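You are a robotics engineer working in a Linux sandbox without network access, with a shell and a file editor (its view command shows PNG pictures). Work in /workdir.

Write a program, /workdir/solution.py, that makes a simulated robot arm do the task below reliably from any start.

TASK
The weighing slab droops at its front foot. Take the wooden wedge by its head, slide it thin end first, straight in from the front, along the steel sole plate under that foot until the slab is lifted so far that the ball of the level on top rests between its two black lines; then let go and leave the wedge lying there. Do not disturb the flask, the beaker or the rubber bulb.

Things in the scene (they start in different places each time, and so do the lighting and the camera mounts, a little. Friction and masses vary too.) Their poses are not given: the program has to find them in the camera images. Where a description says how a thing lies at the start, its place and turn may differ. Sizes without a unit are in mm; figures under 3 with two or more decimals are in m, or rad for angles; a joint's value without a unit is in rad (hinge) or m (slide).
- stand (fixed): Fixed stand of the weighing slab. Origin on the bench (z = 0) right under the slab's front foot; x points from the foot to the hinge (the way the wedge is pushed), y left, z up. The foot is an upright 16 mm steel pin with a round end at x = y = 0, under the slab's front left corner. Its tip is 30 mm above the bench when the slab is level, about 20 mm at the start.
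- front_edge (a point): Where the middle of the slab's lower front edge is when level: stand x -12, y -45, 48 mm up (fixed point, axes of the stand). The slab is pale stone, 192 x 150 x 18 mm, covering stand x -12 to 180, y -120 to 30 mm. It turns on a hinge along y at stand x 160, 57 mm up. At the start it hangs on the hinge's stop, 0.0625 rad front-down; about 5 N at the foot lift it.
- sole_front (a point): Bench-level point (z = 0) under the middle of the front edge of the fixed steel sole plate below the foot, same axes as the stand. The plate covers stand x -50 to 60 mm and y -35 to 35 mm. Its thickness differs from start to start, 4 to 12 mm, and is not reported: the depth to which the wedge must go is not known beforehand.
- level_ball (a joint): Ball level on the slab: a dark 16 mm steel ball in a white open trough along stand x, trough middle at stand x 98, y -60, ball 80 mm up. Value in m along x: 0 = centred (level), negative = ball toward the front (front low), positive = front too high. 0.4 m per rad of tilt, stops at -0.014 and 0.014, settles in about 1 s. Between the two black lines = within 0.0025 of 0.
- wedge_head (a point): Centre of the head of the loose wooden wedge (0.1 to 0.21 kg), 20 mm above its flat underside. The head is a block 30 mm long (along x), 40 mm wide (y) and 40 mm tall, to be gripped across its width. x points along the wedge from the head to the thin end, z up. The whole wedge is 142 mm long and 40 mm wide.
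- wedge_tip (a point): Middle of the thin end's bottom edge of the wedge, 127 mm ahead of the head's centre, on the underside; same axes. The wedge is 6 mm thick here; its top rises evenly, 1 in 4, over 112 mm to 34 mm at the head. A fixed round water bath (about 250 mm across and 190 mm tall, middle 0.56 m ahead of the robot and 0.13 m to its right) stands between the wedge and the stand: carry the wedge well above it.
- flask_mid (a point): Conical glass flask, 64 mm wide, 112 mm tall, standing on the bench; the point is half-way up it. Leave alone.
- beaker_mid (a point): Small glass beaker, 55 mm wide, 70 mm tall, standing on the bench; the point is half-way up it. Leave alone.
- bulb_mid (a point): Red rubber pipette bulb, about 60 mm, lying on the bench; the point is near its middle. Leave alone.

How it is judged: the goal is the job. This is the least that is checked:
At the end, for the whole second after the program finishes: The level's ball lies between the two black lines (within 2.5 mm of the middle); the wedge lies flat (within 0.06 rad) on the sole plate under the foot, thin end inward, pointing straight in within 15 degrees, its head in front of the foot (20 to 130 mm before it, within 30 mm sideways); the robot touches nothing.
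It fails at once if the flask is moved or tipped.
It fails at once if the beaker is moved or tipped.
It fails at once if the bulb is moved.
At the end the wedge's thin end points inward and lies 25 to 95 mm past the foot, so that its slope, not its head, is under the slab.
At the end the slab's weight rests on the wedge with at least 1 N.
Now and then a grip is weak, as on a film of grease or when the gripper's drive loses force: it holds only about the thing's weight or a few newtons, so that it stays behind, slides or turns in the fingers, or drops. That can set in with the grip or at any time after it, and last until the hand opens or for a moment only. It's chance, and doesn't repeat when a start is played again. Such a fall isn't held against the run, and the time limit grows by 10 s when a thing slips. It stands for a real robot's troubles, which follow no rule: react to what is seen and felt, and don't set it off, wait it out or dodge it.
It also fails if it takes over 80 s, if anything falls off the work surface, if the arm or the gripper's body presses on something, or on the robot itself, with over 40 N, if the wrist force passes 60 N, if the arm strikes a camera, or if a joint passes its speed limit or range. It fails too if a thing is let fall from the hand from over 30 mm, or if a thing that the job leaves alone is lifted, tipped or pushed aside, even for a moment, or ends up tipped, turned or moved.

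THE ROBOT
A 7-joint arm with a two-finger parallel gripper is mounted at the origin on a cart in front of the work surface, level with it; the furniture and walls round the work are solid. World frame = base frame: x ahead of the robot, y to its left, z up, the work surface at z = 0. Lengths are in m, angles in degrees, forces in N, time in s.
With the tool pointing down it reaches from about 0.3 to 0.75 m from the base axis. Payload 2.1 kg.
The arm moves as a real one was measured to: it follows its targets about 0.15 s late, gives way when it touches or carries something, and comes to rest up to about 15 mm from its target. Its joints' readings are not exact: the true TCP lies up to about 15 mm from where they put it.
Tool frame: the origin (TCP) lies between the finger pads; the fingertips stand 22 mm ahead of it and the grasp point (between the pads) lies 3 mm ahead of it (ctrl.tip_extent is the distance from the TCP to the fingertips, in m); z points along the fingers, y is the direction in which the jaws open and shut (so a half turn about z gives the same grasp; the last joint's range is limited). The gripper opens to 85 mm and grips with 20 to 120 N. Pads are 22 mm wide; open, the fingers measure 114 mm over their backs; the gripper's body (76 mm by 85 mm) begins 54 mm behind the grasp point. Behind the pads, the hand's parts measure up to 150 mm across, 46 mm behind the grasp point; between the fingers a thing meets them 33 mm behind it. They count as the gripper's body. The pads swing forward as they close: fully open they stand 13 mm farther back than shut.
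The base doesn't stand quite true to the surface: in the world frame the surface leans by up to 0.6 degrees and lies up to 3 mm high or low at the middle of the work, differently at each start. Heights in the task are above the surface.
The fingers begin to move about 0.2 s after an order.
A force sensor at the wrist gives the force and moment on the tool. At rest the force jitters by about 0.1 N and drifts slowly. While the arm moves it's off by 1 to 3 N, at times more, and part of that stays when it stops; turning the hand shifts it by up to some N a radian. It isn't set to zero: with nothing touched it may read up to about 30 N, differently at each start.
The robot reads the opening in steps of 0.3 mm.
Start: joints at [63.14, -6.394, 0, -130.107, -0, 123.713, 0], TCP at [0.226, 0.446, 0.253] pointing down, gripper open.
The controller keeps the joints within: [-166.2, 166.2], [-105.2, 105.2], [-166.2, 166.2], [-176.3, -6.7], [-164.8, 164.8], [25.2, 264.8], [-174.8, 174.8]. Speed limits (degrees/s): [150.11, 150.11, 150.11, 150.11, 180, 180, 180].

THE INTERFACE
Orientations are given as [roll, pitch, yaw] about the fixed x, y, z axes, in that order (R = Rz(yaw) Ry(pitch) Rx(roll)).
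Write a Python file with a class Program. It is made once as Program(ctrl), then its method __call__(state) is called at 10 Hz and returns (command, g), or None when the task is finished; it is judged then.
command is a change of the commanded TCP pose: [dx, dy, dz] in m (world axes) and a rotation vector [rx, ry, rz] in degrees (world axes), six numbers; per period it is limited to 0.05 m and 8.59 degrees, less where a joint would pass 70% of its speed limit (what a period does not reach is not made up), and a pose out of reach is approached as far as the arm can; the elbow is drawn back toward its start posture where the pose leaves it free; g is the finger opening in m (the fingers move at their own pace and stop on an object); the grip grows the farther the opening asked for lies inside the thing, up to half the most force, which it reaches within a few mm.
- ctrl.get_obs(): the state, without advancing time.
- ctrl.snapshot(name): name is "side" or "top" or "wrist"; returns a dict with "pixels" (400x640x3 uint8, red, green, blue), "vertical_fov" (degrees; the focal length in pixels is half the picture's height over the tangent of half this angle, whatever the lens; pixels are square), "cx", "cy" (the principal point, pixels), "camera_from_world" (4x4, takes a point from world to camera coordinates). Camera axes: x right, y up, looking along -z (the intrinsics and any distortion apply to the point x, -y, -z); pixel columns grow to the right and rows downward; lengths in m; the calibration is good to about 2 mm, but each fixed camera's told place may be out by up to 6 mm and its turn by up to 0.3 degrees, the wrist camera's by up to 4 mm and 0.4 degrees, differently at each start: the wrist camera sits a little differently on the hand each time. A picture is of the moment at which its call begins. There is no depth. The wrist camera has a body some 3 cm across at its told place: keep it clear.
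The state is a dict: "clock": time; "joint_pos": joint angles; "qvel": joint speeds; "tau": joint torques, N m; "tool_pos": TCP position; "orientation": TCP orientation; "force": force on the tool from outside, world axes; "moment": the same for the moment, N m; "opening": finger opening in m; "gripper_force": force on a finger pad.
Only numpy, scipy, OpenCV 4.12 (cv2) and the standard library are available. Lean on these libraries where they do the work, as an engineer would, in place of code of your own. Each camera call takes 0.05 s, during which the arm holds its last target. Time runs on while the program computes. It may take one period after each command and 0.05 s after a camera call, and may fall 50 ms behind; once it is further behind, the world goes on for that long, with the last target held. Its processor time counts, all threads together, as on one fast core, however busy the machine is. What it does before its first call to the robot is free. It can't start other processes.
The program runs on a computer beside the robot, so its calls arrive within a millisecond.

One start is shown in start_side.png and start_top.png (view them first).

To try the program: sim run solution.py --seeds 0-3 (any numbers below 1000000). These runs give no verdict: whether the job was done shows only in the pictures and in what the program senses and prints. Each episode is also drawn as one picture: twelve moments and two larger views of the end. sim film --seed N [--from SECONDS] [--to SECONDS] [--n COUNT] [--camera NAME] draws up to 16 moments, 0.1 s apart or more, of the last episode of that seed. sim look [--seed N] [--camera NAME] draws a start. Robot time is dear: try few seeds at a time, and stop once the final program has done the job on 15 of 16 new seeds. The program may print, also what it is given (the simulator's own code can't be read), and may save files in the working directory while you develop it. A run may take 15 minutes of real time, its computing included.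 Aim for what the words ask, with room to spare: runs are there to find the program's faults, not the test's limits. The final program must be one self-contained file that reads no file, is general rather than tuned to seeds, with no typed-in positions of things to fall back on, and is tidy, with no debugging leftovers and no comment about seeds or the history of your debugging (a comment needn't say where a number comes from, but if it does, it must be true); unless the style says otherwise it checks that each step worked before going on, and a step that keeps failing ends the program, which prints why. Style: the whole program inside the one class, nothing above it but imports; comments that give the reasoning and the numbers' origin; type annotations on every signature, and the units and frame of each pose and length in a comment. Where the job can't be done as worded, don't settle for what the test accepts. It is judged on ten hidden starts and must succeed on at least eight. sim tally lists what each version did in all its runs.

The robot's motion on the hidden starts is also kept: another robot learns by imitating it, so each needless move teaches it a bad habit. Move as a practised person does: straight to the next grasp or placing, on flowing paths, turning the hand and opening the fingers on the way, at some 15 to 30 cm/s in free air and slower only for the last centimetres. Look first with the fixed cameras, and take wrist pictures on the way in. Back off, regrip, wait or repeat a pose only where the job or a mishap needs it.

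View /workdir/start_side.png

View /workdir/start_top.png

```bash
cd /workdir; ls -la; sim --help; sim run --help; sim look --help; sim film --help; nproc; python -V
```

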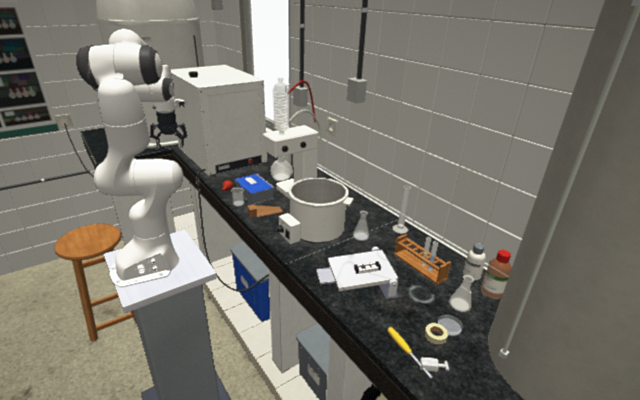

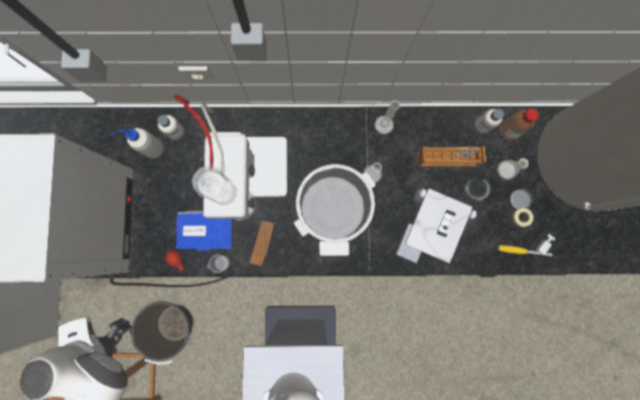

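```text
total 728
drwxr-xr-x  3 agent agent   4096 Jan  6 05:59 .
drwxr-xr-x 23 root  root    4096 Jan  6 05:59 ..
drwxr-xr-x  2 agent agent   4096 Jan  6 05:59 pics
-rw-r--r--  1 agent agent 373835 Jan  1  1970 start_side.png
-rw-r--r--  1 agent agent 356142 Jan  1  1970 start_top.png
usage: sim [-h] {run,look,film,tally} ...

positional arguments:
  {run,look,film,tally}

options:
  -h, --help            show this help message and exit
usage: sim run [-h] [--seeds SEEDS] [--film] program

positional arguments:
  program

options:
  -h, --help     show this help message and exit
  --seeds SEEDS
  --film
usage: sim look [-h] [--seed SEED] [--camera CAMERA]

options:
  -h, --help       show this help message and exit
  --seed SEED
  --camera CAMERA
usage: sim film [-h] [--seed SEED] [--from START] [--to STOP] [--n N]
                [--camera CAMERA]

options:
  -h, --help       show this help message and exit
  --seed SEED
  --from START
  --to STOP
  --n N
  --camera CAMERA
4
Python 3.13.15
```

```bash
cd /workdir; for s in 0 1 2 3 4 5; do sim look --seed $s --camera top; done; sim look --seed 0 --camera wrist; sim look --seed 0; ls pics; sim tally; python -c "import cv2,scipy,numpy;print(cv2.__version__,scipy.__version__)"; python -c "import matplotlib"
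```

```text
picture: /workdir/pics/look_1.png
picture: /workdir/pics/look_2.png
picture: /workdir/pics/look_3.png
picture: /workdir/pics/look_4.png
picture: /workdir/pics/look_5.png
picture: /workdir/pics/look_6.png
picture: /workdir/pics/look_7.png
picture: /workdir/pics/look_8.png
look_1.png
look_2.png
look_3.png
look_4.png
look_5.png
look_6.png
look_7.png
look_8.png
no runs yet
4.12.0 1.16.1
Traceback (most recent call last):
  File "<string>", line 1, in <module>
    import matplotlib
ModuleNotFoundError: No module named 'matplotlib'
```

```bash
cd /workdir; python -c "
import cv2,numpy as np
I=[cv2.imread(f'pics/look_{i}.png') for i in range(1,9)]
print([i.shape for i in I])
C=[cv2.resize(i[110:300,150:560],None,fx=2,fy=2,interpolation=cv2.INTER_CUBIC) for i in I[:6]]
cv2.imwrite('m.png',np.vstack([np.hstack(C[i:i+2]) for i in (0,2,4)]))"
```

View /workdir/m.png

View /workdir/pics/look_7.png

```text
[(400, 640, 3), (400, 640, 3), (400, 640, 3), (400, 640, 3), (400, 640, 3), (400, 640, 3), (400, 640, 3), (400, 640, 3)]
```

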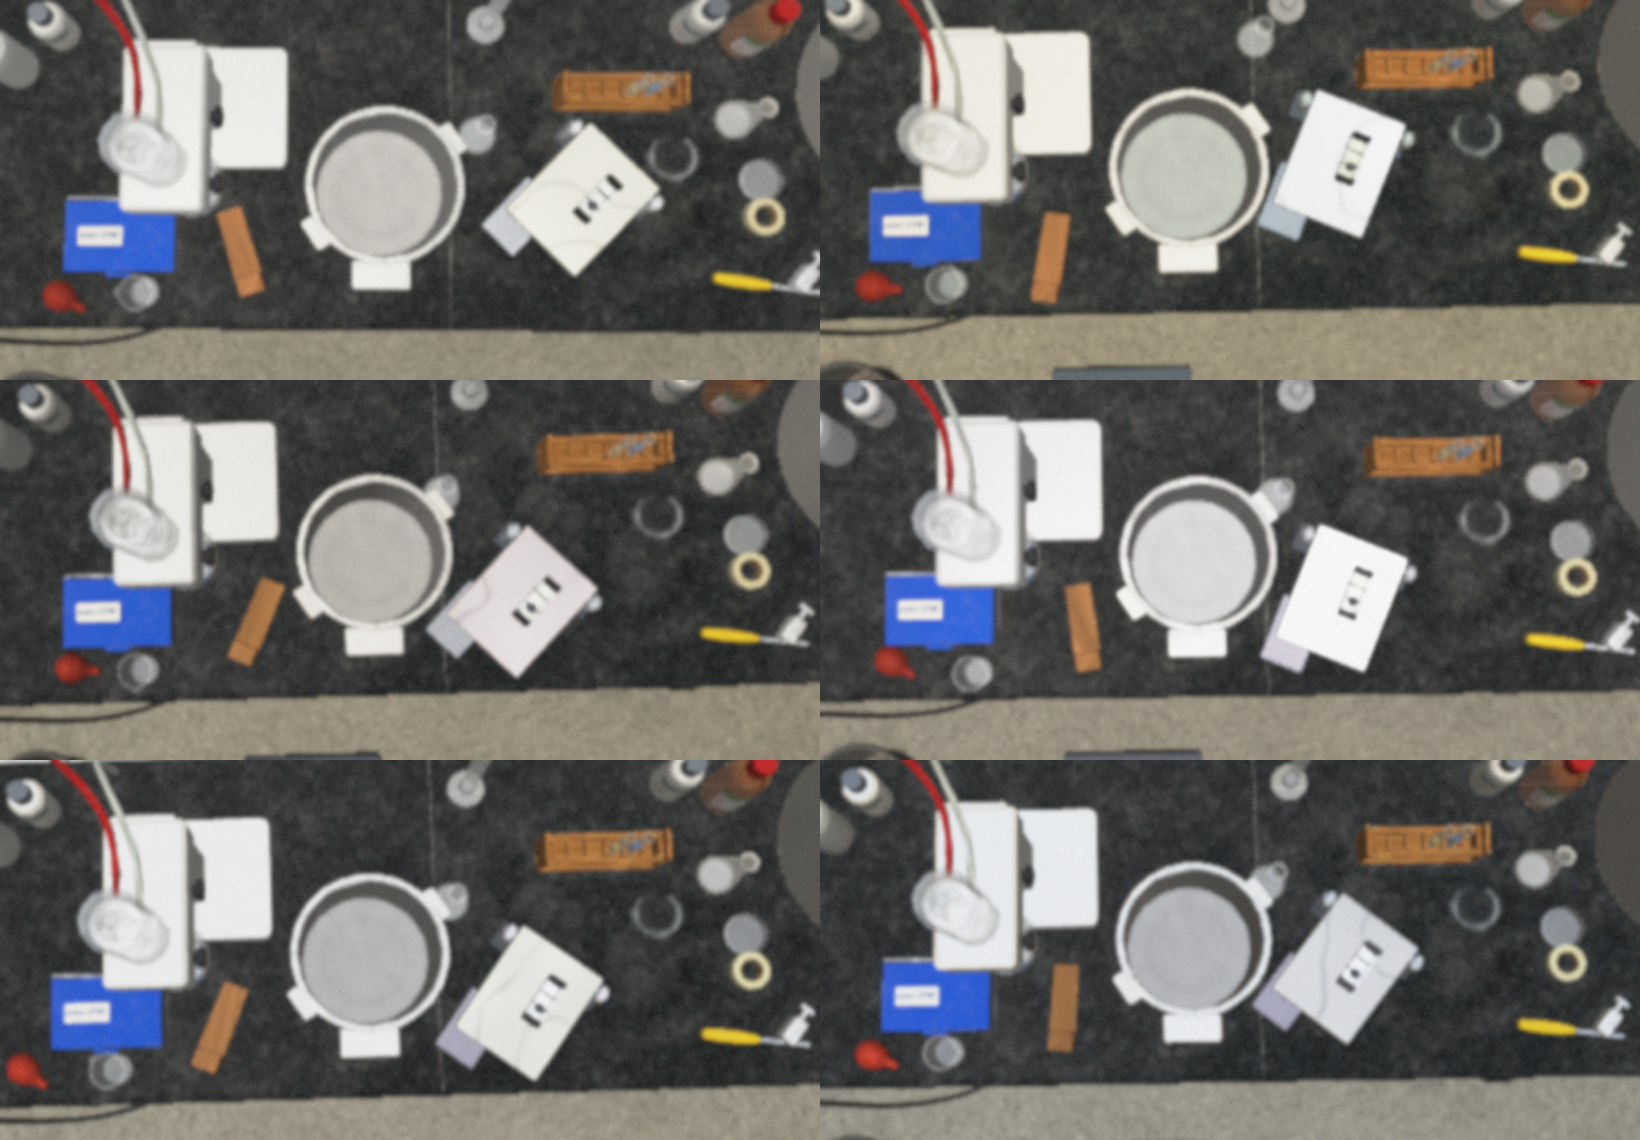

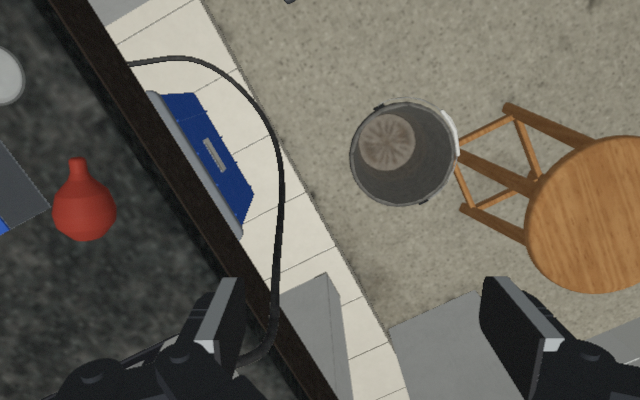

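```bash
cd /workdir; mkdir -p d; cat > probe.py <<'E'
import numpy as np, pickle, time
class Program:
    def __init__(s,c): s.c=c
    def __call__(s,st):
        d={n:s.c.snapshot(n) for n in ('top','side','wrist')}; d['st']=st
        pickle.dump(d,open('d/start_%d.pkl'%(int(d['top']['pixels'].sum())),'wb'))
        np.set_printoptions(precision=4,suppress=True)
        print(int(d['top']['pixels'].sum()),st,s.c.tip_extent,[a for a in dir(s.c) if a[0]!='_'])
        for n in ('top','side','wrist'):
            print(n,{k:v for k,v in d[n].items() if k not in('pixels','camera_from_world')}); print(np.linalg.inv(d[n]['camera_from_world']))
        return None
E
sim run probe.py --seeds 0-2; ls d
```

```text
seed 0: ran (1.45 s)
  peaks (forces smoothed over 0.04 s; joint_speed as a share of its limit): {'wrist_N': 0.04, 'joint_speed': 0.0}
  printed:
    94039092 {'clock': 0.0, 'joint_pos': array([  63.1398,   -6.0983,    0.0007, -130.0702,   -0.    ,  123.7213,
              0.0003]), 'qvel': array([-0.0606,  0.0086, -0.0349,  0.0286,  0.0437,  0.0736, -0.0118]), 'tau': array([ -0.1225, -28.1545,  -0.1732,  23.4718,   0.6567,   2.5448,
            -0.0431]), 'tool_pos': array([0.2259, 0.446 , 0.251 ]), 'orientation': array([179.9999,   0.2506,  63.1402]), 'force': array([ 2.5691,  4.8361, -8.0939]), 'moment': array([ 0.1086, -0.1524, -0.0585]), 'gripper_force': 0.0, 'opening': 0.085428} 0.022 ['PlanningError', 'get_obs', 'snapshot', 'tip_extent']
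    top {'vertical_fov': 51.00382693247062, 'cx': 315.3933493577066, 'cy': 197.99468083607414}
    [[ 0.0027  0.9946 -0.1038  0.481 ]
     [-1.      0.0023 -0.004  -0.0586]
     [-0.0037  0.1038  0.9946  1.3849]
     [ 0.      0.      0.      1.    ]]
    side {'vertical_fov': 54.677768500537134, 'cx': 310.58422028986996, 'cy': 203.47356308182256}
    [[ 0.8032  0.3107 -0.5082 -0.1895]
     [-0.5951  0.3837 -0.7061 -1.1767]
     [-0.0244  0.8696  0.4931  0.8425]
     [ 0.      0.      0.      1.    ]]
    wrist {'vertical_fov': 52.70481737154301, 'cx': 320.15061603066243, 'cy': 195.7297470428183}
    [[-0.8924 -0.4306 -0.1345  0.2038]
     [ 0.4511 -0.8514 -0.2676  0.3713]
     [ 0.0008 -0.2995  0.9541  0.3713]
     [ 0.      0.      0.      1.    ]]
seed 1: ran (1.45 s)
  peaks (forces smoothed over 0.04 s; joint_speed as a share of its limit): {'wrist_N': 0.04, 'joint_speed': 0.0}
  printed:
    92091798 {'clock': 0.0, 'joint_pos': array([  63.14  ,   -6.0971,    0.0015, -130.0703,    0.    ,  123.722 ,
             -0.0001]), 'qvel': array([-0.0454,  0.0072,  0.051 ,  0.028 ,  0.0314,  0.04  ,  0.0209]), 'tau': array([ -0.2479, -27.8696,  -0.2946,  23.6178,   0.7064,   2.5847,
            -0.044 ]), 'tool_pos': array([0.2258, 0.446 , 0.251 ]), 'orientation': array([179.9999,   0.2511,  63.1415]), 'force': array([ 0.6921, -4.6829, -2.0891]), 'moment': array([-0.0469,  0.0121, -0.0596]), 'gripper_force': 0.0, 'opening': 0.085428} 0.022 ['PlanningError', 'get_obs', 'snapshot', 'tip_extent']
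    top {'vertical_fov': 51.00382693247062, 'cx': 315.3933493577066, 'cy': 197.99468083607414}
    [[-0.0192  0.9973 -0.0711  0.492 ]
     [-0.9998 -0.0188  0.0071 -0.0608]
     [ 0.0058  0.0713  0.9974  1.3785]
     [ 0.      0.      0.      1.    ]]
    side {'vertical_fov': 54.677768500537134, 'cx': 310.58422028986996, 'cy': 203.47356308182256}
    [[ 0.809   0.32   -0.4932 -0.1648]
     [-0.5877  0.4182 -0.6926 -1.1665]
     [-0.0154  0.8501  0.5263  0.876 ]
     [ 0.      0.      0.      1.    ]]
    wrist {'vertical_fov': 52.70481737154301, 'cx': 320.15061603066243, 'cy': 195.7297470428183}
    [[-0.8925 -0.4306 -0.1345  0.2038]
     [ 0.4511 -0.8514 -0.2676  0.3713]
     [ 0.0008 -0.2995  0.9541  0.3713]
     [ 0.      0.      0.      1.    ]]
seed 2: ran (1.45 s)
  peaks (forces smoothed over 0.04 s; joint_speed as a share of its limit): {'wrist_N': 0.06, 'joint_speed': 0.0}
  printed:
    85888519 {'clock': 0.0, 'joint_pos': array([  63.1402,   -6.0983,    0.0003, -130.0703,   -0.0001,  123.7219,
              0.    ]), 'qvel': array([ 0.0358,  0.0113,  0.0211, -0.078 ,  0.0247,  0.0053,  0.0255]), 'tau': array([ -0.0908, -28.2033,  -0.1908,  23.4518,   0.6706,   2.5439,
            -0.1004]), 'tool_pos': array([0.2259, 0.446 , 0.251 ]), 'orientation': array([179.9999,   0.2501,  63.1405]), 'force': array([-0.193 , -1.7248, -6.9653]), 'moment': array([ 0.0724,  0.0939, -0.0266]), 'gripper_force': 0.0, 'opening': 0.085428} 0.022 ['PlanningError', 'get_obs', 'snapshot', 'tip_extent']
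    top {'vertical_fov': 51.00382693247062, 'cx': 315.3933493577066, 'cy': 197.99468083607414}
    [[-0.0293  0.9943 -0.1025  0.4644]
     [-0.9995 -0.0305 -0.0097 -0.0789]
     [-0.0128  0.1021  0.9947  1.4056]
     [ 0.      0.      0.      1.    ]]
    side {'vertical_fov': 54.677768500537134, 'cx': 310.58422028986996, 'cy': 203.47356308182256}
    [[ 0.813   0.2969 -0.5009 -0.1685]
     [-0.582   0.385  -0.7163 -1.178 ]
     [-0.0198  0.8738  0.4858  0.8545]
     [ 0.      0.      0.      1.    ]]
    wrist {'vertical_fov': 52.70481737154301, 'cx': 320.15061603066243, 'cy': 195.7297470428183}
    [[-0.8924 -0.4306 -0.1345  0.2038]
     [ 0.4512 -0.8514 -0.2676  0.3713]
     [ 0.0008 -0.2995  0.9541  0.3713]
     [ 0.      0.      0.      1.    ]]
3 run
start_85888519.pkl
start_92091798.pkl
start_94039092.pkl
```

```bash
cd /workdir; cat > u.py <<'E'
import numpy as np, cv2, pickle
np.set_printoptions(precision=4,suppress=True,linewidth=170)
def proj(s,P):
    T=np.array(s['camera_from_world']); q=np.asarray(P)@T[:3,:3].T+T[:3,3]
    f=200/np.tan(np.radians(s['vertical_fov'])/2)
    return np.stack([s['cx']+f*q[...,0]/-q[...,2], s['cy']+f*q[...,1]/q[...,2]],-1)
def back(s,uv,z):
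    T=np.linalg.inv(s['camera_from_world']); f=200/np.tan(np.radians(s['vertical_fov'])/2)
    uv=np.asarray(uv,float)
    d=np.stack([(uv[...,0]-s['cx'])/f,-(uv[...,1]-s['cy'])/f,-np.ones(uv.shape[:-1])],-1)@T[:3,:3].T
    return T[:3,3]+d*((z-T[2,3])/d[...,2])[...,None]
E
python -c "
from u import *
O=[]
for n in (94039092,92091798):
  d=pickle.load(open(f'd/start_{n}.pkl','rb'))
  X,Y=np.meshgrid(np.arange(.85,.25,-.001),np.arange(.45,-.75,-.001),indexing='ij')
  uv=proj(d['top'],np.stack([X,Y,0*X],-1)).astype('f')
  o=cv2.remap(d['top']['pixels'],uv[...,0],uv[...,1],cv2.INTER_CUBIC)
  o[50::100,::4]=(0,255,0);o[::4,50::100]=(0,255,0)
  s=cv2.resize(d['side']['pixels'][170:320,230:410],None,fx=4,fy=4,interpolation=cv2.INTER_CUBIC)
  O.append(np.hstack([o[:600],s]))
cv2.imwrite('m.png',np.vstack(O)[...,::-1])
"
```

View /workdir/m.png

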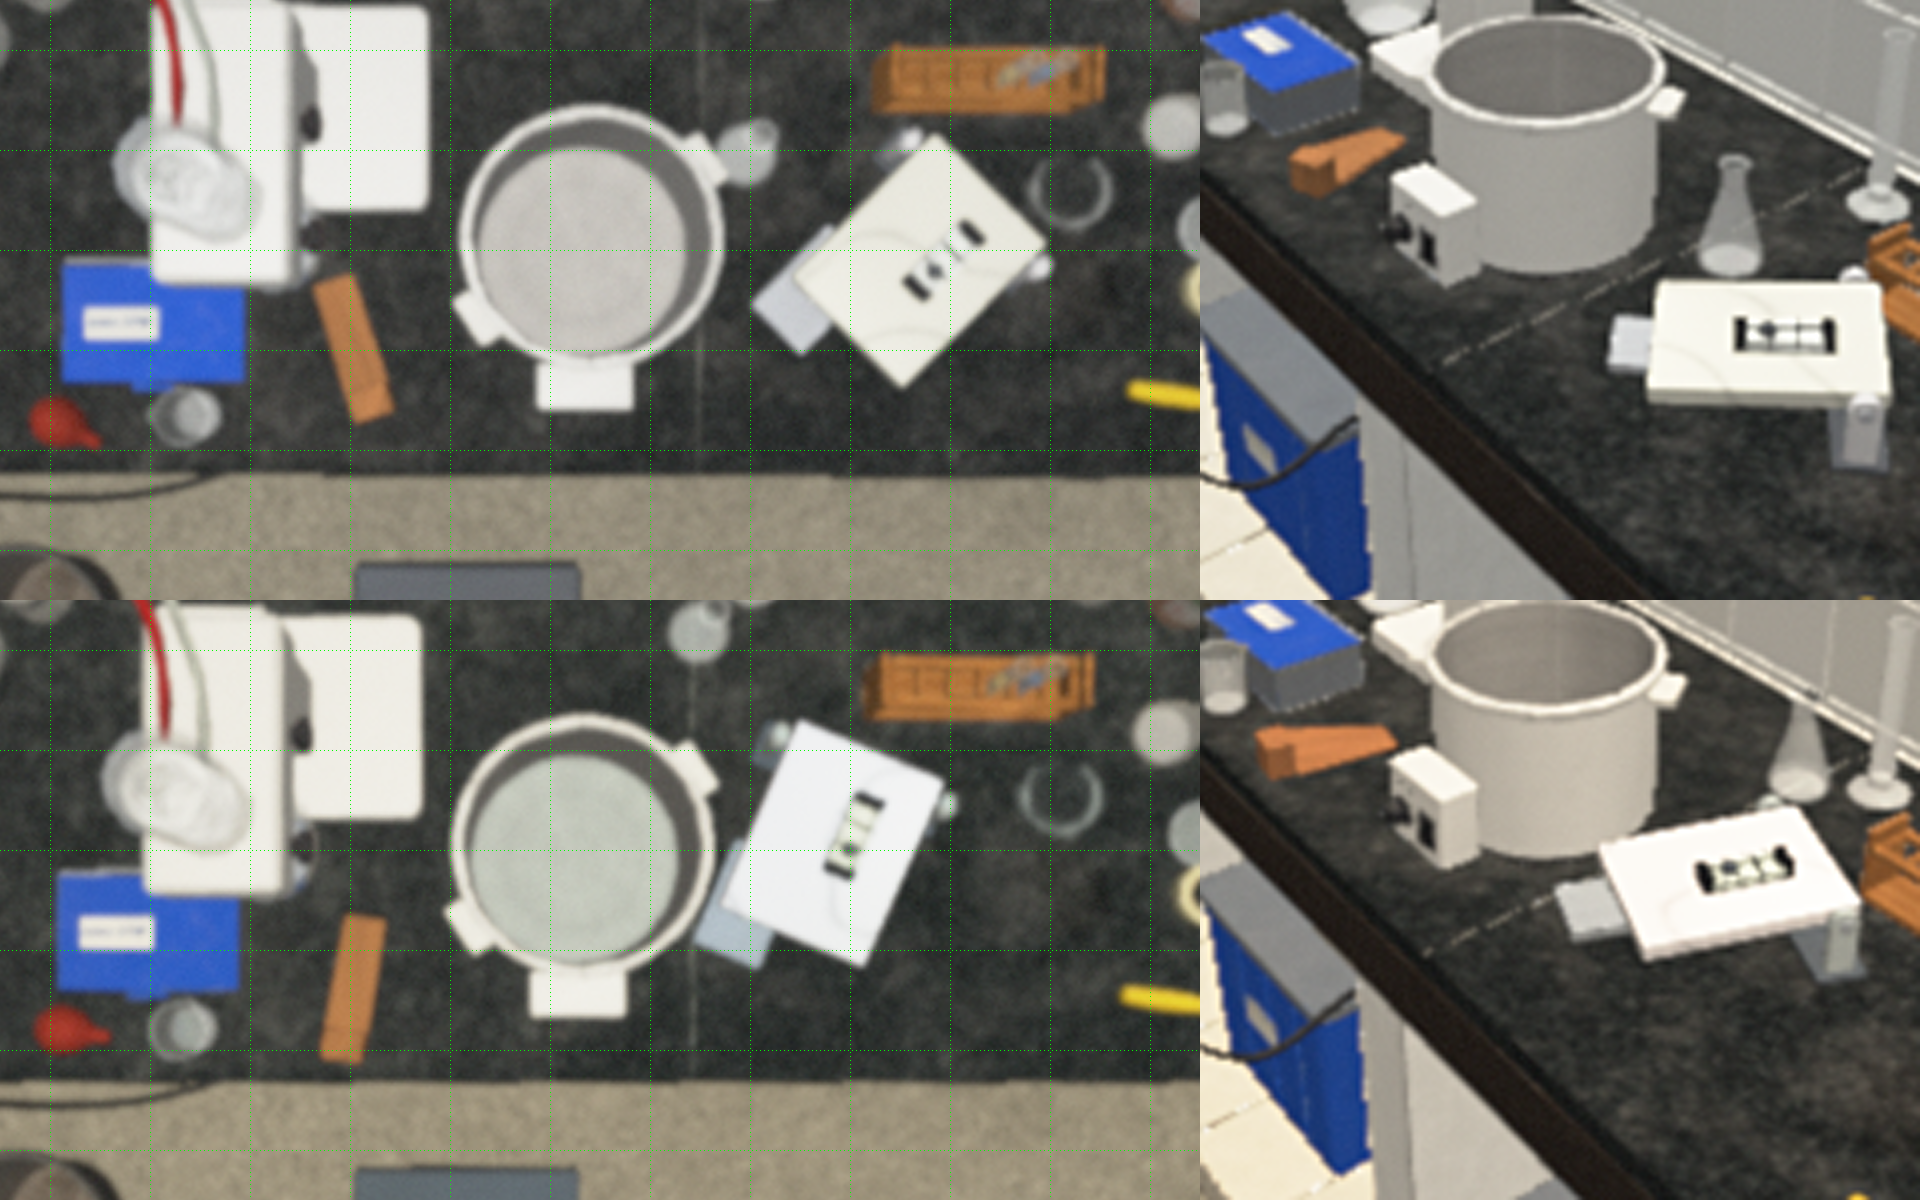

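```bash
cd /workdir; cat > probe2.py <<'E'
import numpy as np, pickle
from scipy.spatial.transform import Rotation as R
class Program:
    def __init__(s,c): s.c=c; s.g=s.run(); s.log=[]; s.pics=[]; s.o=.085
    def __call__(s,st):
        s.st=st
        r=next(s.g,None)
        s.log.append((st,s.p.copy(),s.R.as_quat()))
        if r is None: pickle.dump((s.log,s.pics),open('d/fly.pkl','wb'))
        return r
    def go(s,p,yaw,T,hold=8):
        p0=s.p.copy(); R0=s.R; rv=(R.from_euler('xyz',[180,0,yaw],degrees=True)*R0.inv()).as_rotvec()
        n=int(T*10)
        for i in range(1,n+hold+1):
            u=min(i/n,1); u=u*u*(3-2*u)
            q=p0+u*(np.array(p)-p0); Q=R.from_rotvec(u*rv)*R0
            c=np.r_[q-s.p,(Q*s.R.inv()).as_rotvec(degrees=True)]; s.p=q; s.R=Q
            yield c,s.o
        d={n:s.c.snapshot(n) for n in ('wrist','top','side')}; d['st']=s.st; s.pics.append(d)
    def run(s):
        s.p=np.array([.226,.446,.253]); s.R=R.from_euler('xyz',[180,0,63.14],degrees=True)
        yield from s.go([.40,.13,.2],-10,2)
        yield from s.go([.41,.105,.1],-10,1)
        s.o=.04
        yield from s.go([.38,.1,.26],-10,1)
        yield from s.go([.40,-.27,.26],-22,2)
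        yield from s.go([.50,-.36,.26],-22,1)
        yield from s.go([.62,-.41,.17],-22,1.5)
        yield from s.go([.62,-.41,.135],-22,.8)
        yield from s.go([.46,-.33,.15],-22,1.5)
        yield from s.go([.44,-.31,.07],-22,1)
E
sim run probe2.py --seeds 1; python -c "
from u import *
from scipy.spatial.transform import Rotation as R
L,P=pickle.load(open('d/fly.pkl','rb'))
for st,p,q in L[::2]: print('%.2f'%st['clock'],p,((st['tool_pos']-p)*1e3).round(1),(R.from_euler('xyz',st['orientation'],degrees=True)*R.from_quat(q).inv()).as_rotvec(degrees=True).round(2),st['force'].round(1),st['moment'].round(3),st['opening'])
I=[p['wrist']['pixels'] for p in P]
cv2.imwrite('m.png',np.vstack([np.hstack(I[i:i+3]) for i in (0,3,6)])[...,::-1])
"
```

View /workdir/m.png

```text
seed 1: ran (21.65 s)
  peaks (forces smoothed over 0.04 s; joint_speed as a share of its limit): {'wrist_N': 1.27, 'joint_speed': 0.34}
seed 1 drawn, picture: /workdir/pics/film_4_1.png
1 run
0.00 [0.2273 0.4437 0.2526] [-1.4  2.3 -1.6] [-0.22  0.11  0.53] [ 0.7 -4.7 -2.1] [-0.047  0.012 -0.06 ] 0.085428
0.20 [0.2366 0.4268 0.2498] [-10.7  19.1   1.2] [-0.22  0.12  4.44] [ 0.3 -4.5 -2. ] [-0.027  0.05  -0.062] 0.085428
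0.40 [0.2532 0.3966 0.2447] [-19.3  40.6   2.3] [-0.62  0.47  9.74] [ 0.3 -3.9 -1. ] [ 0.028  0.052 -0.054] 0.085089
0.60 [0.275  0.357  0.2381] [-23.1  52.5   2. ] [-1.26  1.32 13.2 ] [ 0.5 -3.5 -2.2] [ 0.031  0.011 -0.066] 0.085089
0.80 [0.3    0.3116 0.2305] [-27.3  58.3   4.8] [-1.32  1.92 15.32] [-0.1 -4.9 -1.7] [ 0.023  0.005 -0.068] 0.085089
1.00 [0.326  0.2644 0.2225] [-28.8  59.2   5.7] [-1.13  2.02 16.25] [ 0.  -5.1 -0.8] [ 0.024  0.008 -0.072] 0.085089
1.20 [0.351  0.219  0.2149] [-28.2  56.    5.6] [-0.85  2.   15.97] [-0.1 -4.7 -2.7] [ 0.02  -0.01  -0.071] 0.085089
1.40 [0.3728 0.1794 0.2083] [-25.5  48.8   5. ] [-0.54  1.87 14.47] [ 0.6 -4.3 -2.6] [-0.002 -0.023 -0.085] 0.085089
1.60 [0.3894 0.1492 0.2032] [-20.8  37.4   4. ] [-0.24  1.68 11.76] [-1.2 -3.2 -3.5] [-0.006 -0.042 -0.08 ] 0.085089
1.80 [0.3987 0.1323 0.2004] [-14.7  21.7   4. ] [0.14 1.35 7.82] [-1.4 -4.3 -1. ] [-0.029 -0.028 -0.068] 0.085089
2.00 [0.4  0.13 0.2 ] [-6.2  4.2  1.2] [0.21 1.13 3.26] [-0.6 -5.  -2.3] [-0.038 -0.042 -0.07 ] 0.085089
2.20 [0.4  0.13 0.2 ] [-3.4 -1.3 -1.3] [0.13 1.1  1.49] [-0.7 -4.7 -2.6] [ 0.002 -0.021 -0.072] 0.085089
2.40 [0.4  0.13 0.2 ] [-3.5 -0.5 -1.1] [-0.05  1.    1.34] [-1.  -4.4 -1.9] [ 0.042  0.001 -0.061] 0.085089
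2.60 [0.4  0.13 0.2 ] [-3.1 -1.2 -0.8] [-0.24  0.89  1.3 ] [-1.1 -4.3 -2.2] [ 0.033 -0.005 -0.071] 0.085089
2.80 [0.4003 0.1293 0.1972] [-3.1 -1.1  2.3] [-0.42  0.79  1.28] [-1.1 -4.4 -2. ] [ 0.037 -0.    -0.071] 0.085089
3.15 [0.4022 0.1246 0.1784] [-4.6  2.8 20.4] [-0.64  0.76  1.22] [-0.9 -4.2 -1.4] [ 0.053  0.018 -0.074] 0.085089
3.35 [0.405  0.1175 0.15  ] [-6.4  6.  36.7] [-0.8   0.71  0.71] [-1.7 -5.1 -1.6] [ 0.058 -0.007 -0.06 ] 0.085089
3.55 [0.4078 0.1104 0.1216] [-8.   6.1 37.1] [-1.04  0.73 -0.16] [-1.3 -4.1 -2.5] [ 0.059 -0.    -0.071] 0.085089
3.75 [0.4097 0.1057 0.1028] [-7.1  3.9 25.7] [-1.07  0.81 -0.39] [ 0.4 -4.3 -2.3] [ 0.058 -0.013 -0.073] 0.085089
3.95 [0.41  0.105 0.1  ] [-4.2 -1.   5.2] [-1.08  0.9  -0.43] [-1.8 -4.9 -3.9] [ 0.045 -0.024 -0.066] 0.085089
4.15 [0.41  0.105 0.1  ] [-2.9 -2.5 -3.7] [-1.09  0.88 -0.41] [-0.7 -4.7 -2.4] [ 0.056 -0.013 -0.074] 0.085089
4.35 [0.41  0.105 0.1  ] [-2.6 -1.7 -3.6] [-1.05  0.78 -0.36] [-1.2 -4.4 -1.9] [ 0.056 -0.013 -0.074] 0.085089
4.55 [0.41  0.105 0.1  ] [-2.5 -1.8 -3.6] [-1.05  0.77 -0.39] [-1.  -4.6 -2. ] [ 0.051  0.001 -0.083] 0.085089
4.75 [0.4092 0.1049 0.1045] [-1.7 -1.7 -8. ] [-1.04  0.77 -0.4 ] [-1.  -4.4 -2.1] [ 0.065 -0.002 -0.079] 0.085089
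5.10 [0.4035 0.1039 0.1346] [  4.2  -0.6 -37.7] [-1.02  0.71 -0.4 ] [-1.1 -4.4 -2.7] [ 0.048  0.013 -0.082] 0.085089
5.30 [0.395  0.1025 0.18  ] [ 17.4   3.3 -67.6] [-0.46 -0.51 -0.36] [-1.2 -5.1 -3.1] [ 0.054  0.001 -0.063] 0.058647
5.50 [0.3865 0.1011 0.2254] [ 22.4   6.2 -68.8] [ 0.08 -0.62 -0.3 ] [-0.8 -5.3 -2.4] [ 0.04  -0.013 -0.075] 0.040002
5.70 [0.3808 0.1001 0.2555] [ 17.1   6.  -45.4] [ 0.56 -0.79 -0.14] [-1.5 -4.9 -2.5] [ 0.024  0.026 -0.089] 0.040002
5.90 [0.38 0.1  0.26] [  7.2   4.  -12. ] [ 0.76 -1.09  0.01] [-1.8 -4.2 -1.3] [ 0.007  0.069 -0.076] 0.040002
6.10 [0.38 0.1  0.26] [ 3.   2.7 -1.4] [ 0.71 -1.19  0.04] [-0.9 -4.4 -1.7] [ 0.005  0.042 -0.072] 0.040002
6.30 [0.38 0.1  0.26] [ 2.8  2.3 -2.5] [ 0.54 -1.05  0.01] [-1.  -4.5 -2.4] [ 0.009  0.037 -0.069] 0.040002
6.50 [0.38 0.1  0.26] [ 2.8  1.9 -2.7] [ 0.43 -1.06 -0.01] [-1.  -4.6 -2.2] [ 0.021  0.034 -0.073] 0.040002
6.70 [0.3801 0.0973 0.26  ] [ 2.8  4.3 -2.6] [ 0.32 -1.09  0.05] [-1.1 -4.7 -2.1] [ 0.014  0.029 -0.07 ] 0.040002
7.05 [0.3812 0.0775 0.26  ] [ 2.  22.9 -2.6] [ 0.24 -1.12  0.53] [-0.6 -4.1 -2.4] [ 0.068  0.048 -0.074] 0.040002
7.25 [0.3831 0.0422 0.26  ] [ 2.  45.8 -3. ] [ 0.2  -0.87  0.68] [-1.3 -3.6 -2.4] [ 0.113  0.054 -0.078] 0.040002
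7.45 [ 0.3856 -0.0042  0.26  ] [ 4.1 58.7 -4. ] [ 0.23 -0.48  0.92] [-0.4 -3.8 -0.8] [ 0.067  0.016 -0.071] 0.040002
7.65 [ 0.3885 -0.0573  0.26  ] [ 4.5 65.3 -4.5] [ 0.23 -0.39  1.11] [-1.4 -5.  -1.7] [ 0.052  0.006 -0.064] 0.040002
7.85 [ 0.3915 -0.1127  0.26  ] [-0.4 67.9 -5.3] [ 0.3  -0.4   1.21] [-2.  -3.3 -2.6] [ 0.038  0.01  -0.065] 0.040002
8.05 [ 0.3944 -0.1658  0.26  ] [-5.7 67.  -1.5] [ 0.48 -0.99  1.17] [-2.3 -3.1 -3.1] [ 0.025  0.045 -0.075] 0.040002
8.25 [ 0.3969 -0.2122  0.26  ] [-8.3 61.1  0.6] [ 0.57 -1.11  0.94] [-2.3 -4.2 -2.2] [ 0.007  0.044 -0.071] 0.040002
8.45 [ 0.3988 -0.2475  0.26  ] [-8.9 47.7  0.1] [ 0.14 -0.61  0.67] [-0.2 -4.5 -2.4] [ 0.004  0.02  -0.07 ] 0.040002
8.65 [ 0.3999 -0.2673  0.26  ] [-8.4 27.6 -0.6] [-0.62  0.01  0.28] [-1.6 -4.6 -2.1] [-0.01   0.01  -0.077] 0.040002
8.85 [ 0.4  -0.27  0.26] [-5.9  6.2 -1.6] [-0.73  0.28 -0.35] [-0.9 -5.4 -1.9] [-0.001  0.    -0.067] 0.040002
9.05 [ 0.4  -0.27  0.26] [-4.  -1.3 -3. ] [-0.62  0.42 -0.6 ] [-0.9 -4.7 -2.3] [ 0.007  0.01  -0.065] 0.040002
9.25 [ 0.4  -0.27  0.26] [-2.7  0.2 -2.5] [-0.67  0.4  -0.56] [-0.9 -4.1 -1.9] [ 0.059  0.004 -0.061] 0.040002
9.45 [ 0.4  -0.27  0.26] [-2.9 -0.2 -1.8] [-0.69  0.34 -0.58] [-1.3 -4.3 -2. ] [ 0.034  0.003 -0.077] 0.040002
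9.65 [ 0.4028 -0.2725  0.26  ] [-5.8  2.3 -1.8] [-0.68  0.35 -0.59] [-1.1 -4.4 -2. ] [ 0.048  0.014 -0.072] 0.040002
10.00 [ 0.4216 -0.2894  0.26  ] [-24.3  18.8  -1.9] [-0.66  0.36 -0.59] [-1.4 -3.8 -2.4] [ 0.089  0.049 -0.066] 0.040002
10.20 [ 0.45  -0.315  0.26 ] [-42.   34.    1.6] [-0.79 -0.17 -0.62] [-1.8 -3.4 -1. ] [ 0.111  0.076 -0.068] 0.040002
10.40 [ 0.4784 -0.3406  0.26  ] [-44.3  35.3   3.2] [-1.21 -0.79 -0.69] [-1.1 -4.2 -2.2] [ 0.077  0.048 -0.069] 0.040002
10.60 [ 0.4972 -0.3575  0.26  ] [-30.1  23.1   0. ] [-1.9  -1.32 -0.71] [ 0.4 -4.4 -2.4] [ 0.044  0.024 -0.055] 0.040002
10.80 [ 0.5  -0.36  0.26] [-8.7  3.9 -3.3] [-2.02 -1.03 -0.71] [-1.4 -3.9 -2.4] [ 0.03  -0.008 -0.065] 0.040002
11.00 [ 0.5  -0.36  0.26] [ 0.4 -3.9 -4.8] [-1.79 -0.51 -0.69] [-0.8 -4.9 -2.1] [ 0.025  0.001 -0.079] 0.040002
11.20 [ 0.5  -0.36  0.26] [ 1.  -3.3 -4.2] [-1.52 -0.45 -0.65] [-1.2 -4.3 -1.9] [ 0.066  0.035 -0.067] 0.040002
11.40 [ 0.5  -0.36  0.26] [ 1.2 -3.  -4.4] [-1.35 -0.52 -0.64] [-1.1 -4.4 -2.2] [ 0.051  0.031 -0.074] 0.040002
11.60 [ 0.5015 -0.3606  0.2589] [ 0.  -2.1 -3.4] [-1.2  -0.61 -0.62] [-1.3 -4.3 -2.1] [ 0.058  0.03  -0.071] 0.040002
11.95 [ 0.5125 -0.3652  0.2506] [-10.4   2.9   4.7] [-1.06 -0.72 -0.59] [-1.2 -4.7 -2. ] [ 0.049  0.049 -0.073] 0.040002
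12.15 [ 0.5311 -0.373   0.2367] [-24.8  10.4  15.8] [-0.97 -0.68 -0.38] [-1.6 -4.1 -1.9] [ 0.065  0.072 -0.074] 0.040002
12.35 [ 0.554  -0.3825  0.2195] [-34.2  14.7  20.6] [-0.94 -0.25  0.02] [-0.9 -4.4 -2.3] [ 0.059  0.056 -0.07 ] 0.040002
12.55 [ 0.5778 -0.3924  0.2017] [-37.1  15.4  20.7] [-1.03  0.08  0.49] [-0.7 -4.2 -0.9] [ 0.05   0.024 -0.071] 0.040002
12.75 [ 0.599  -0.4012  0.1858] [-34.1  13.7  18.2] [-1.2  -0.06  0.9 ] [-2.  -5.4 -1.1] [ 0.052  0.03  -0.077] 0.040002
12.95 [ 0.6142 -0.4076  0.1744] [-25.3   9.3  12.3] [-1.53 -0.52  1.32] [-0.5 -4.1 -1.1] [ 0.044  0.005 -0.075] 0.040002
13.15 [ 0.62 -0.41  0.17] [-12.8   3.7   3. ] [-1.57 -0.65  1.46] [-1.1 -3.8 -1.6] [ 0.046  0.02  -0.059] 0.040002
13.35 [ 0.62 -0.41  0.17] [-2.4 -1.  -3.8] [-1.4  -0.62  1.44] [-0.5 -4.6 -2.4] [ 0.033  0.004 -0.063] 0.040002
13.55 [ 0.62 -0.41  0.17] [-0.  -2.4 -3.7] [-1.2  -0.64  1.37] [-1.1 -4.3 -1.9] [ 0.041  0.03  -0.073] 0.040002
13.75 [ 0.62 -0.41  0.17] [ 0.3 -2.  -2.8] [-1.01 -0.73  1.33] [-1.  -4.4 -2.1] [ 0.041  0.051 -0.062] 0.040002
13.95 [ 0.62 -0.41  0.17] [ 0.6 -1.5 -2.9] [-0.86 -0.8   1.29] [-1.3 -4.3 -2.3] [ 0.035  0.049 -0.068] 0.040002
14.30 [ 0.62   -0.41    0.1645] [ 0.8 -1.1  2.4] [-0.69 -0.91  1.25] [-1.1 -4.4 -2.2] [ 0.038  0.048 -0.053] 0.040002
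14.50 [ 0.62   -0.41    0.1525] [ 0.6 -0.5 12.3] [-0.52 -0.82  1.23] [-1.5 -3.8 -2.2] [ 0.026  0.042 -0.079] 0.040002
14.70 [ 0.62   -0.41    0.1405] [-1.5  1.  13.3] [ 0.04 -0.18  1.19] [-0.6 -4.6 -2. ] [ 0.006  0.027 -0.073] 0.040002
14.90 [ 0.62  -0.41   0.135] [-4.   2.7  5.4] [0.65 0.57 1.16] [-1.1 -4.8 -2.2] [-0.006  0.022 -0.066] 0.040002
15.10 [ 0.62  -0.41   0.135] [-3.6  2.7 -2. ] [0.76 0.61 1.13] [-1.3 -5.  -2.1] [-0.012 -0.001 -0.076] 0.040002
15.30 [ 0.62  -0.41   0.135] [-3.2  2.7 -2.6] [0.8  0.51 1.11] [-1.3 -4.4 -2.1] [ 0.01   0.026 -0.084] 0.040002
15.50 [ 0.62  -0.41   0.135] [-3.   2.8 -2.6] [0.85 0.45 1.08] [-1.1 -4.6 -2.1] [ 0.001  0.015 -0.065] 0.040002
15.70 [ 0.62  -0.41   0.135] [-3.   2.9 -2.6] [0.87 0.44 1.08] [-1.1 -4.7 -2.2] [-0.007  0.007 -0.059] 0.040002
16.05 [ 0.6122 -0.4061  0.1357] [ 4.8 -1.  -3.4] [0.87 0.44 1.08] [-1.2 -4.5 -2.1] [-0.01   0.016 -0.073] 0.040002
16.25 [ 0.5919 -0.396   0.1376] [ 24.4 -11.7  -5.7] [0.85 0.47 1.04] [-0.8 -4.4 -1.9] [-0.01  -0.023 -0.073] 0.040002
16.45 [ 0.5637 -0.3818  0.1403] [ 42.6 -23.3 -11.9] [0.89 0.65 0.81] [-0.3 -4.5 -2.6] [-0.037 -0.027 -0.063] 0.040002
16.65 [ 0.532  -0.366   0.1432] [ 50.6 -28.3 -11.9] [1.08 0.94 0.45] [-0.7 -5.1 -2. ] [-0.027 -0.031 -0.069] 0.040002
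16.85 [ 0.5015 -0.3507  0.1461] [ 48.9 -27.  -10.3] [1.3  1.23 0.07] [-0.2 -4.7 -2.9] [-0.007 -0.014 -0.054] 0.040002
17.05 [ 0.4766 -0.3383  0.1484] [ 40.1 -21.8  -9.7] [ 1.41  1.38 -0.3 ] [-1.  -4.4 -2.3] [-0.008  0.004 -0.075] 0.040002
17.25 [ 0.462  -0.331   0.1498] [ 25.8 -13.7  -8.1] [ 1.4   1.35 -0.61] [-1.5 -4.4 -2.7] [ 0.002  0.025 -0.071] 0.040002
17.45 [ 0.46 -0.33  0.15] [ 8.2 -4.  -5.5] [ 1.28  1.17 -0.81] [-1.5 -4.  -1.5] [ 0.021  0.047 -0.068] 0.040002
17.65 [ 0.46 -0.33  0.15] [ 1.6  0.1 -3.8] [ 1.1   0.9  -0.84] [-1.5 -4.4 -2.1] [ 0.017  0.021 -0.062] 0.040002
17.85 [ 0.46 -0.33  0.15] [ 1.7  0.4 -3.9] [ 1.04  0.8  -0.81] [-0.9 -4.2 -2. ] [ 0.003  0.001 -0.067] 0.040002
18.05 [ 0.46 -0.33  0.15] [ 1.7  0.3 -3.9] [ 1.03  0.79 -0.81] [-1.1 -4.2 -2.1] [ 0.001  0.    -0.068] 0.040002
18.25 [ 0.4594 -0.3294  0.1478] [ 2.3 -0.3 -1.6] [ 1.03  0.79 -0.79] [-1.  -4.4 -2. ] [-0.001 -0.009 -0.061] 0.040002
18.60 [ 0.4557 -0.3257  0.1327] [ 5.7 -3.7 12.7] [ 1.04  0.79 -0.78] [-1.1 -4.5 -1.7] [-0.006 -0.019 -0.066] 0.040002
18.80 [ 0.45 -0.32  0.11] [ 6.7 -5.4 26.3] [ 1.07  0.84 -0.74] [-0.8 -4.4 -1.1] [-0.009  0.001 -0.063] 0.040002
19.00 [ 0.4443 -0.3143  0.0873] [ 5.2 -4.5 27.6] [ 1.08  0.9  -0.62] [-1.5 -4.  -2.4] [ 0.004 -0.004 -0.066] 0.040002
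19.20 [ 0.4406 -0.3106  0.0722] [ 2.8 -2.6 17.7] [ 1.05  0.95 -0.51] [-1.6 -4.8 -2.2] [ 0.016  0.    -0.066] 0.040002
19.40 [ 0.44 -0.31  0.07] [-0.6  0.7  2. ] [ 0.97  0.91 -0.41] [-0.8 -5.  -2.6] [ 0.012  0.009 -0.077] 0.040002
19.60 [ 0.44 -0.31  0.07] [-1.1  1.4 -2.9] [ 0.87  0.79 -0.38] [-1.3 -4.5 -1.6] [ 0.02   0.004 -0.065] 0.040002
19.80 [ 0.44 -0.31  0.07] [-0.8  1.1 -2.8] [ 0.82  0.71 -0.38] [-1.2 -4.6 -1.9] [ 0.008  0.004 -0.063] 0.040002
20.00 [ 0.44 -0.31  0.07] [-0.7  1.1 -2.8] [ 0.81  0.71 -0.38] [-1.3 -4.3 -2.1] [ 0.009  0.006 -0.08 ] 0.040002
20.20 [ 0.44 -0.31  0.07] [-0.7  1.2 -2.8] [ 0.81  0.71 -0.37] [-1.3 -4.4 -1.9] [ 0.006 -0.004 -0.074] 0.040002
```

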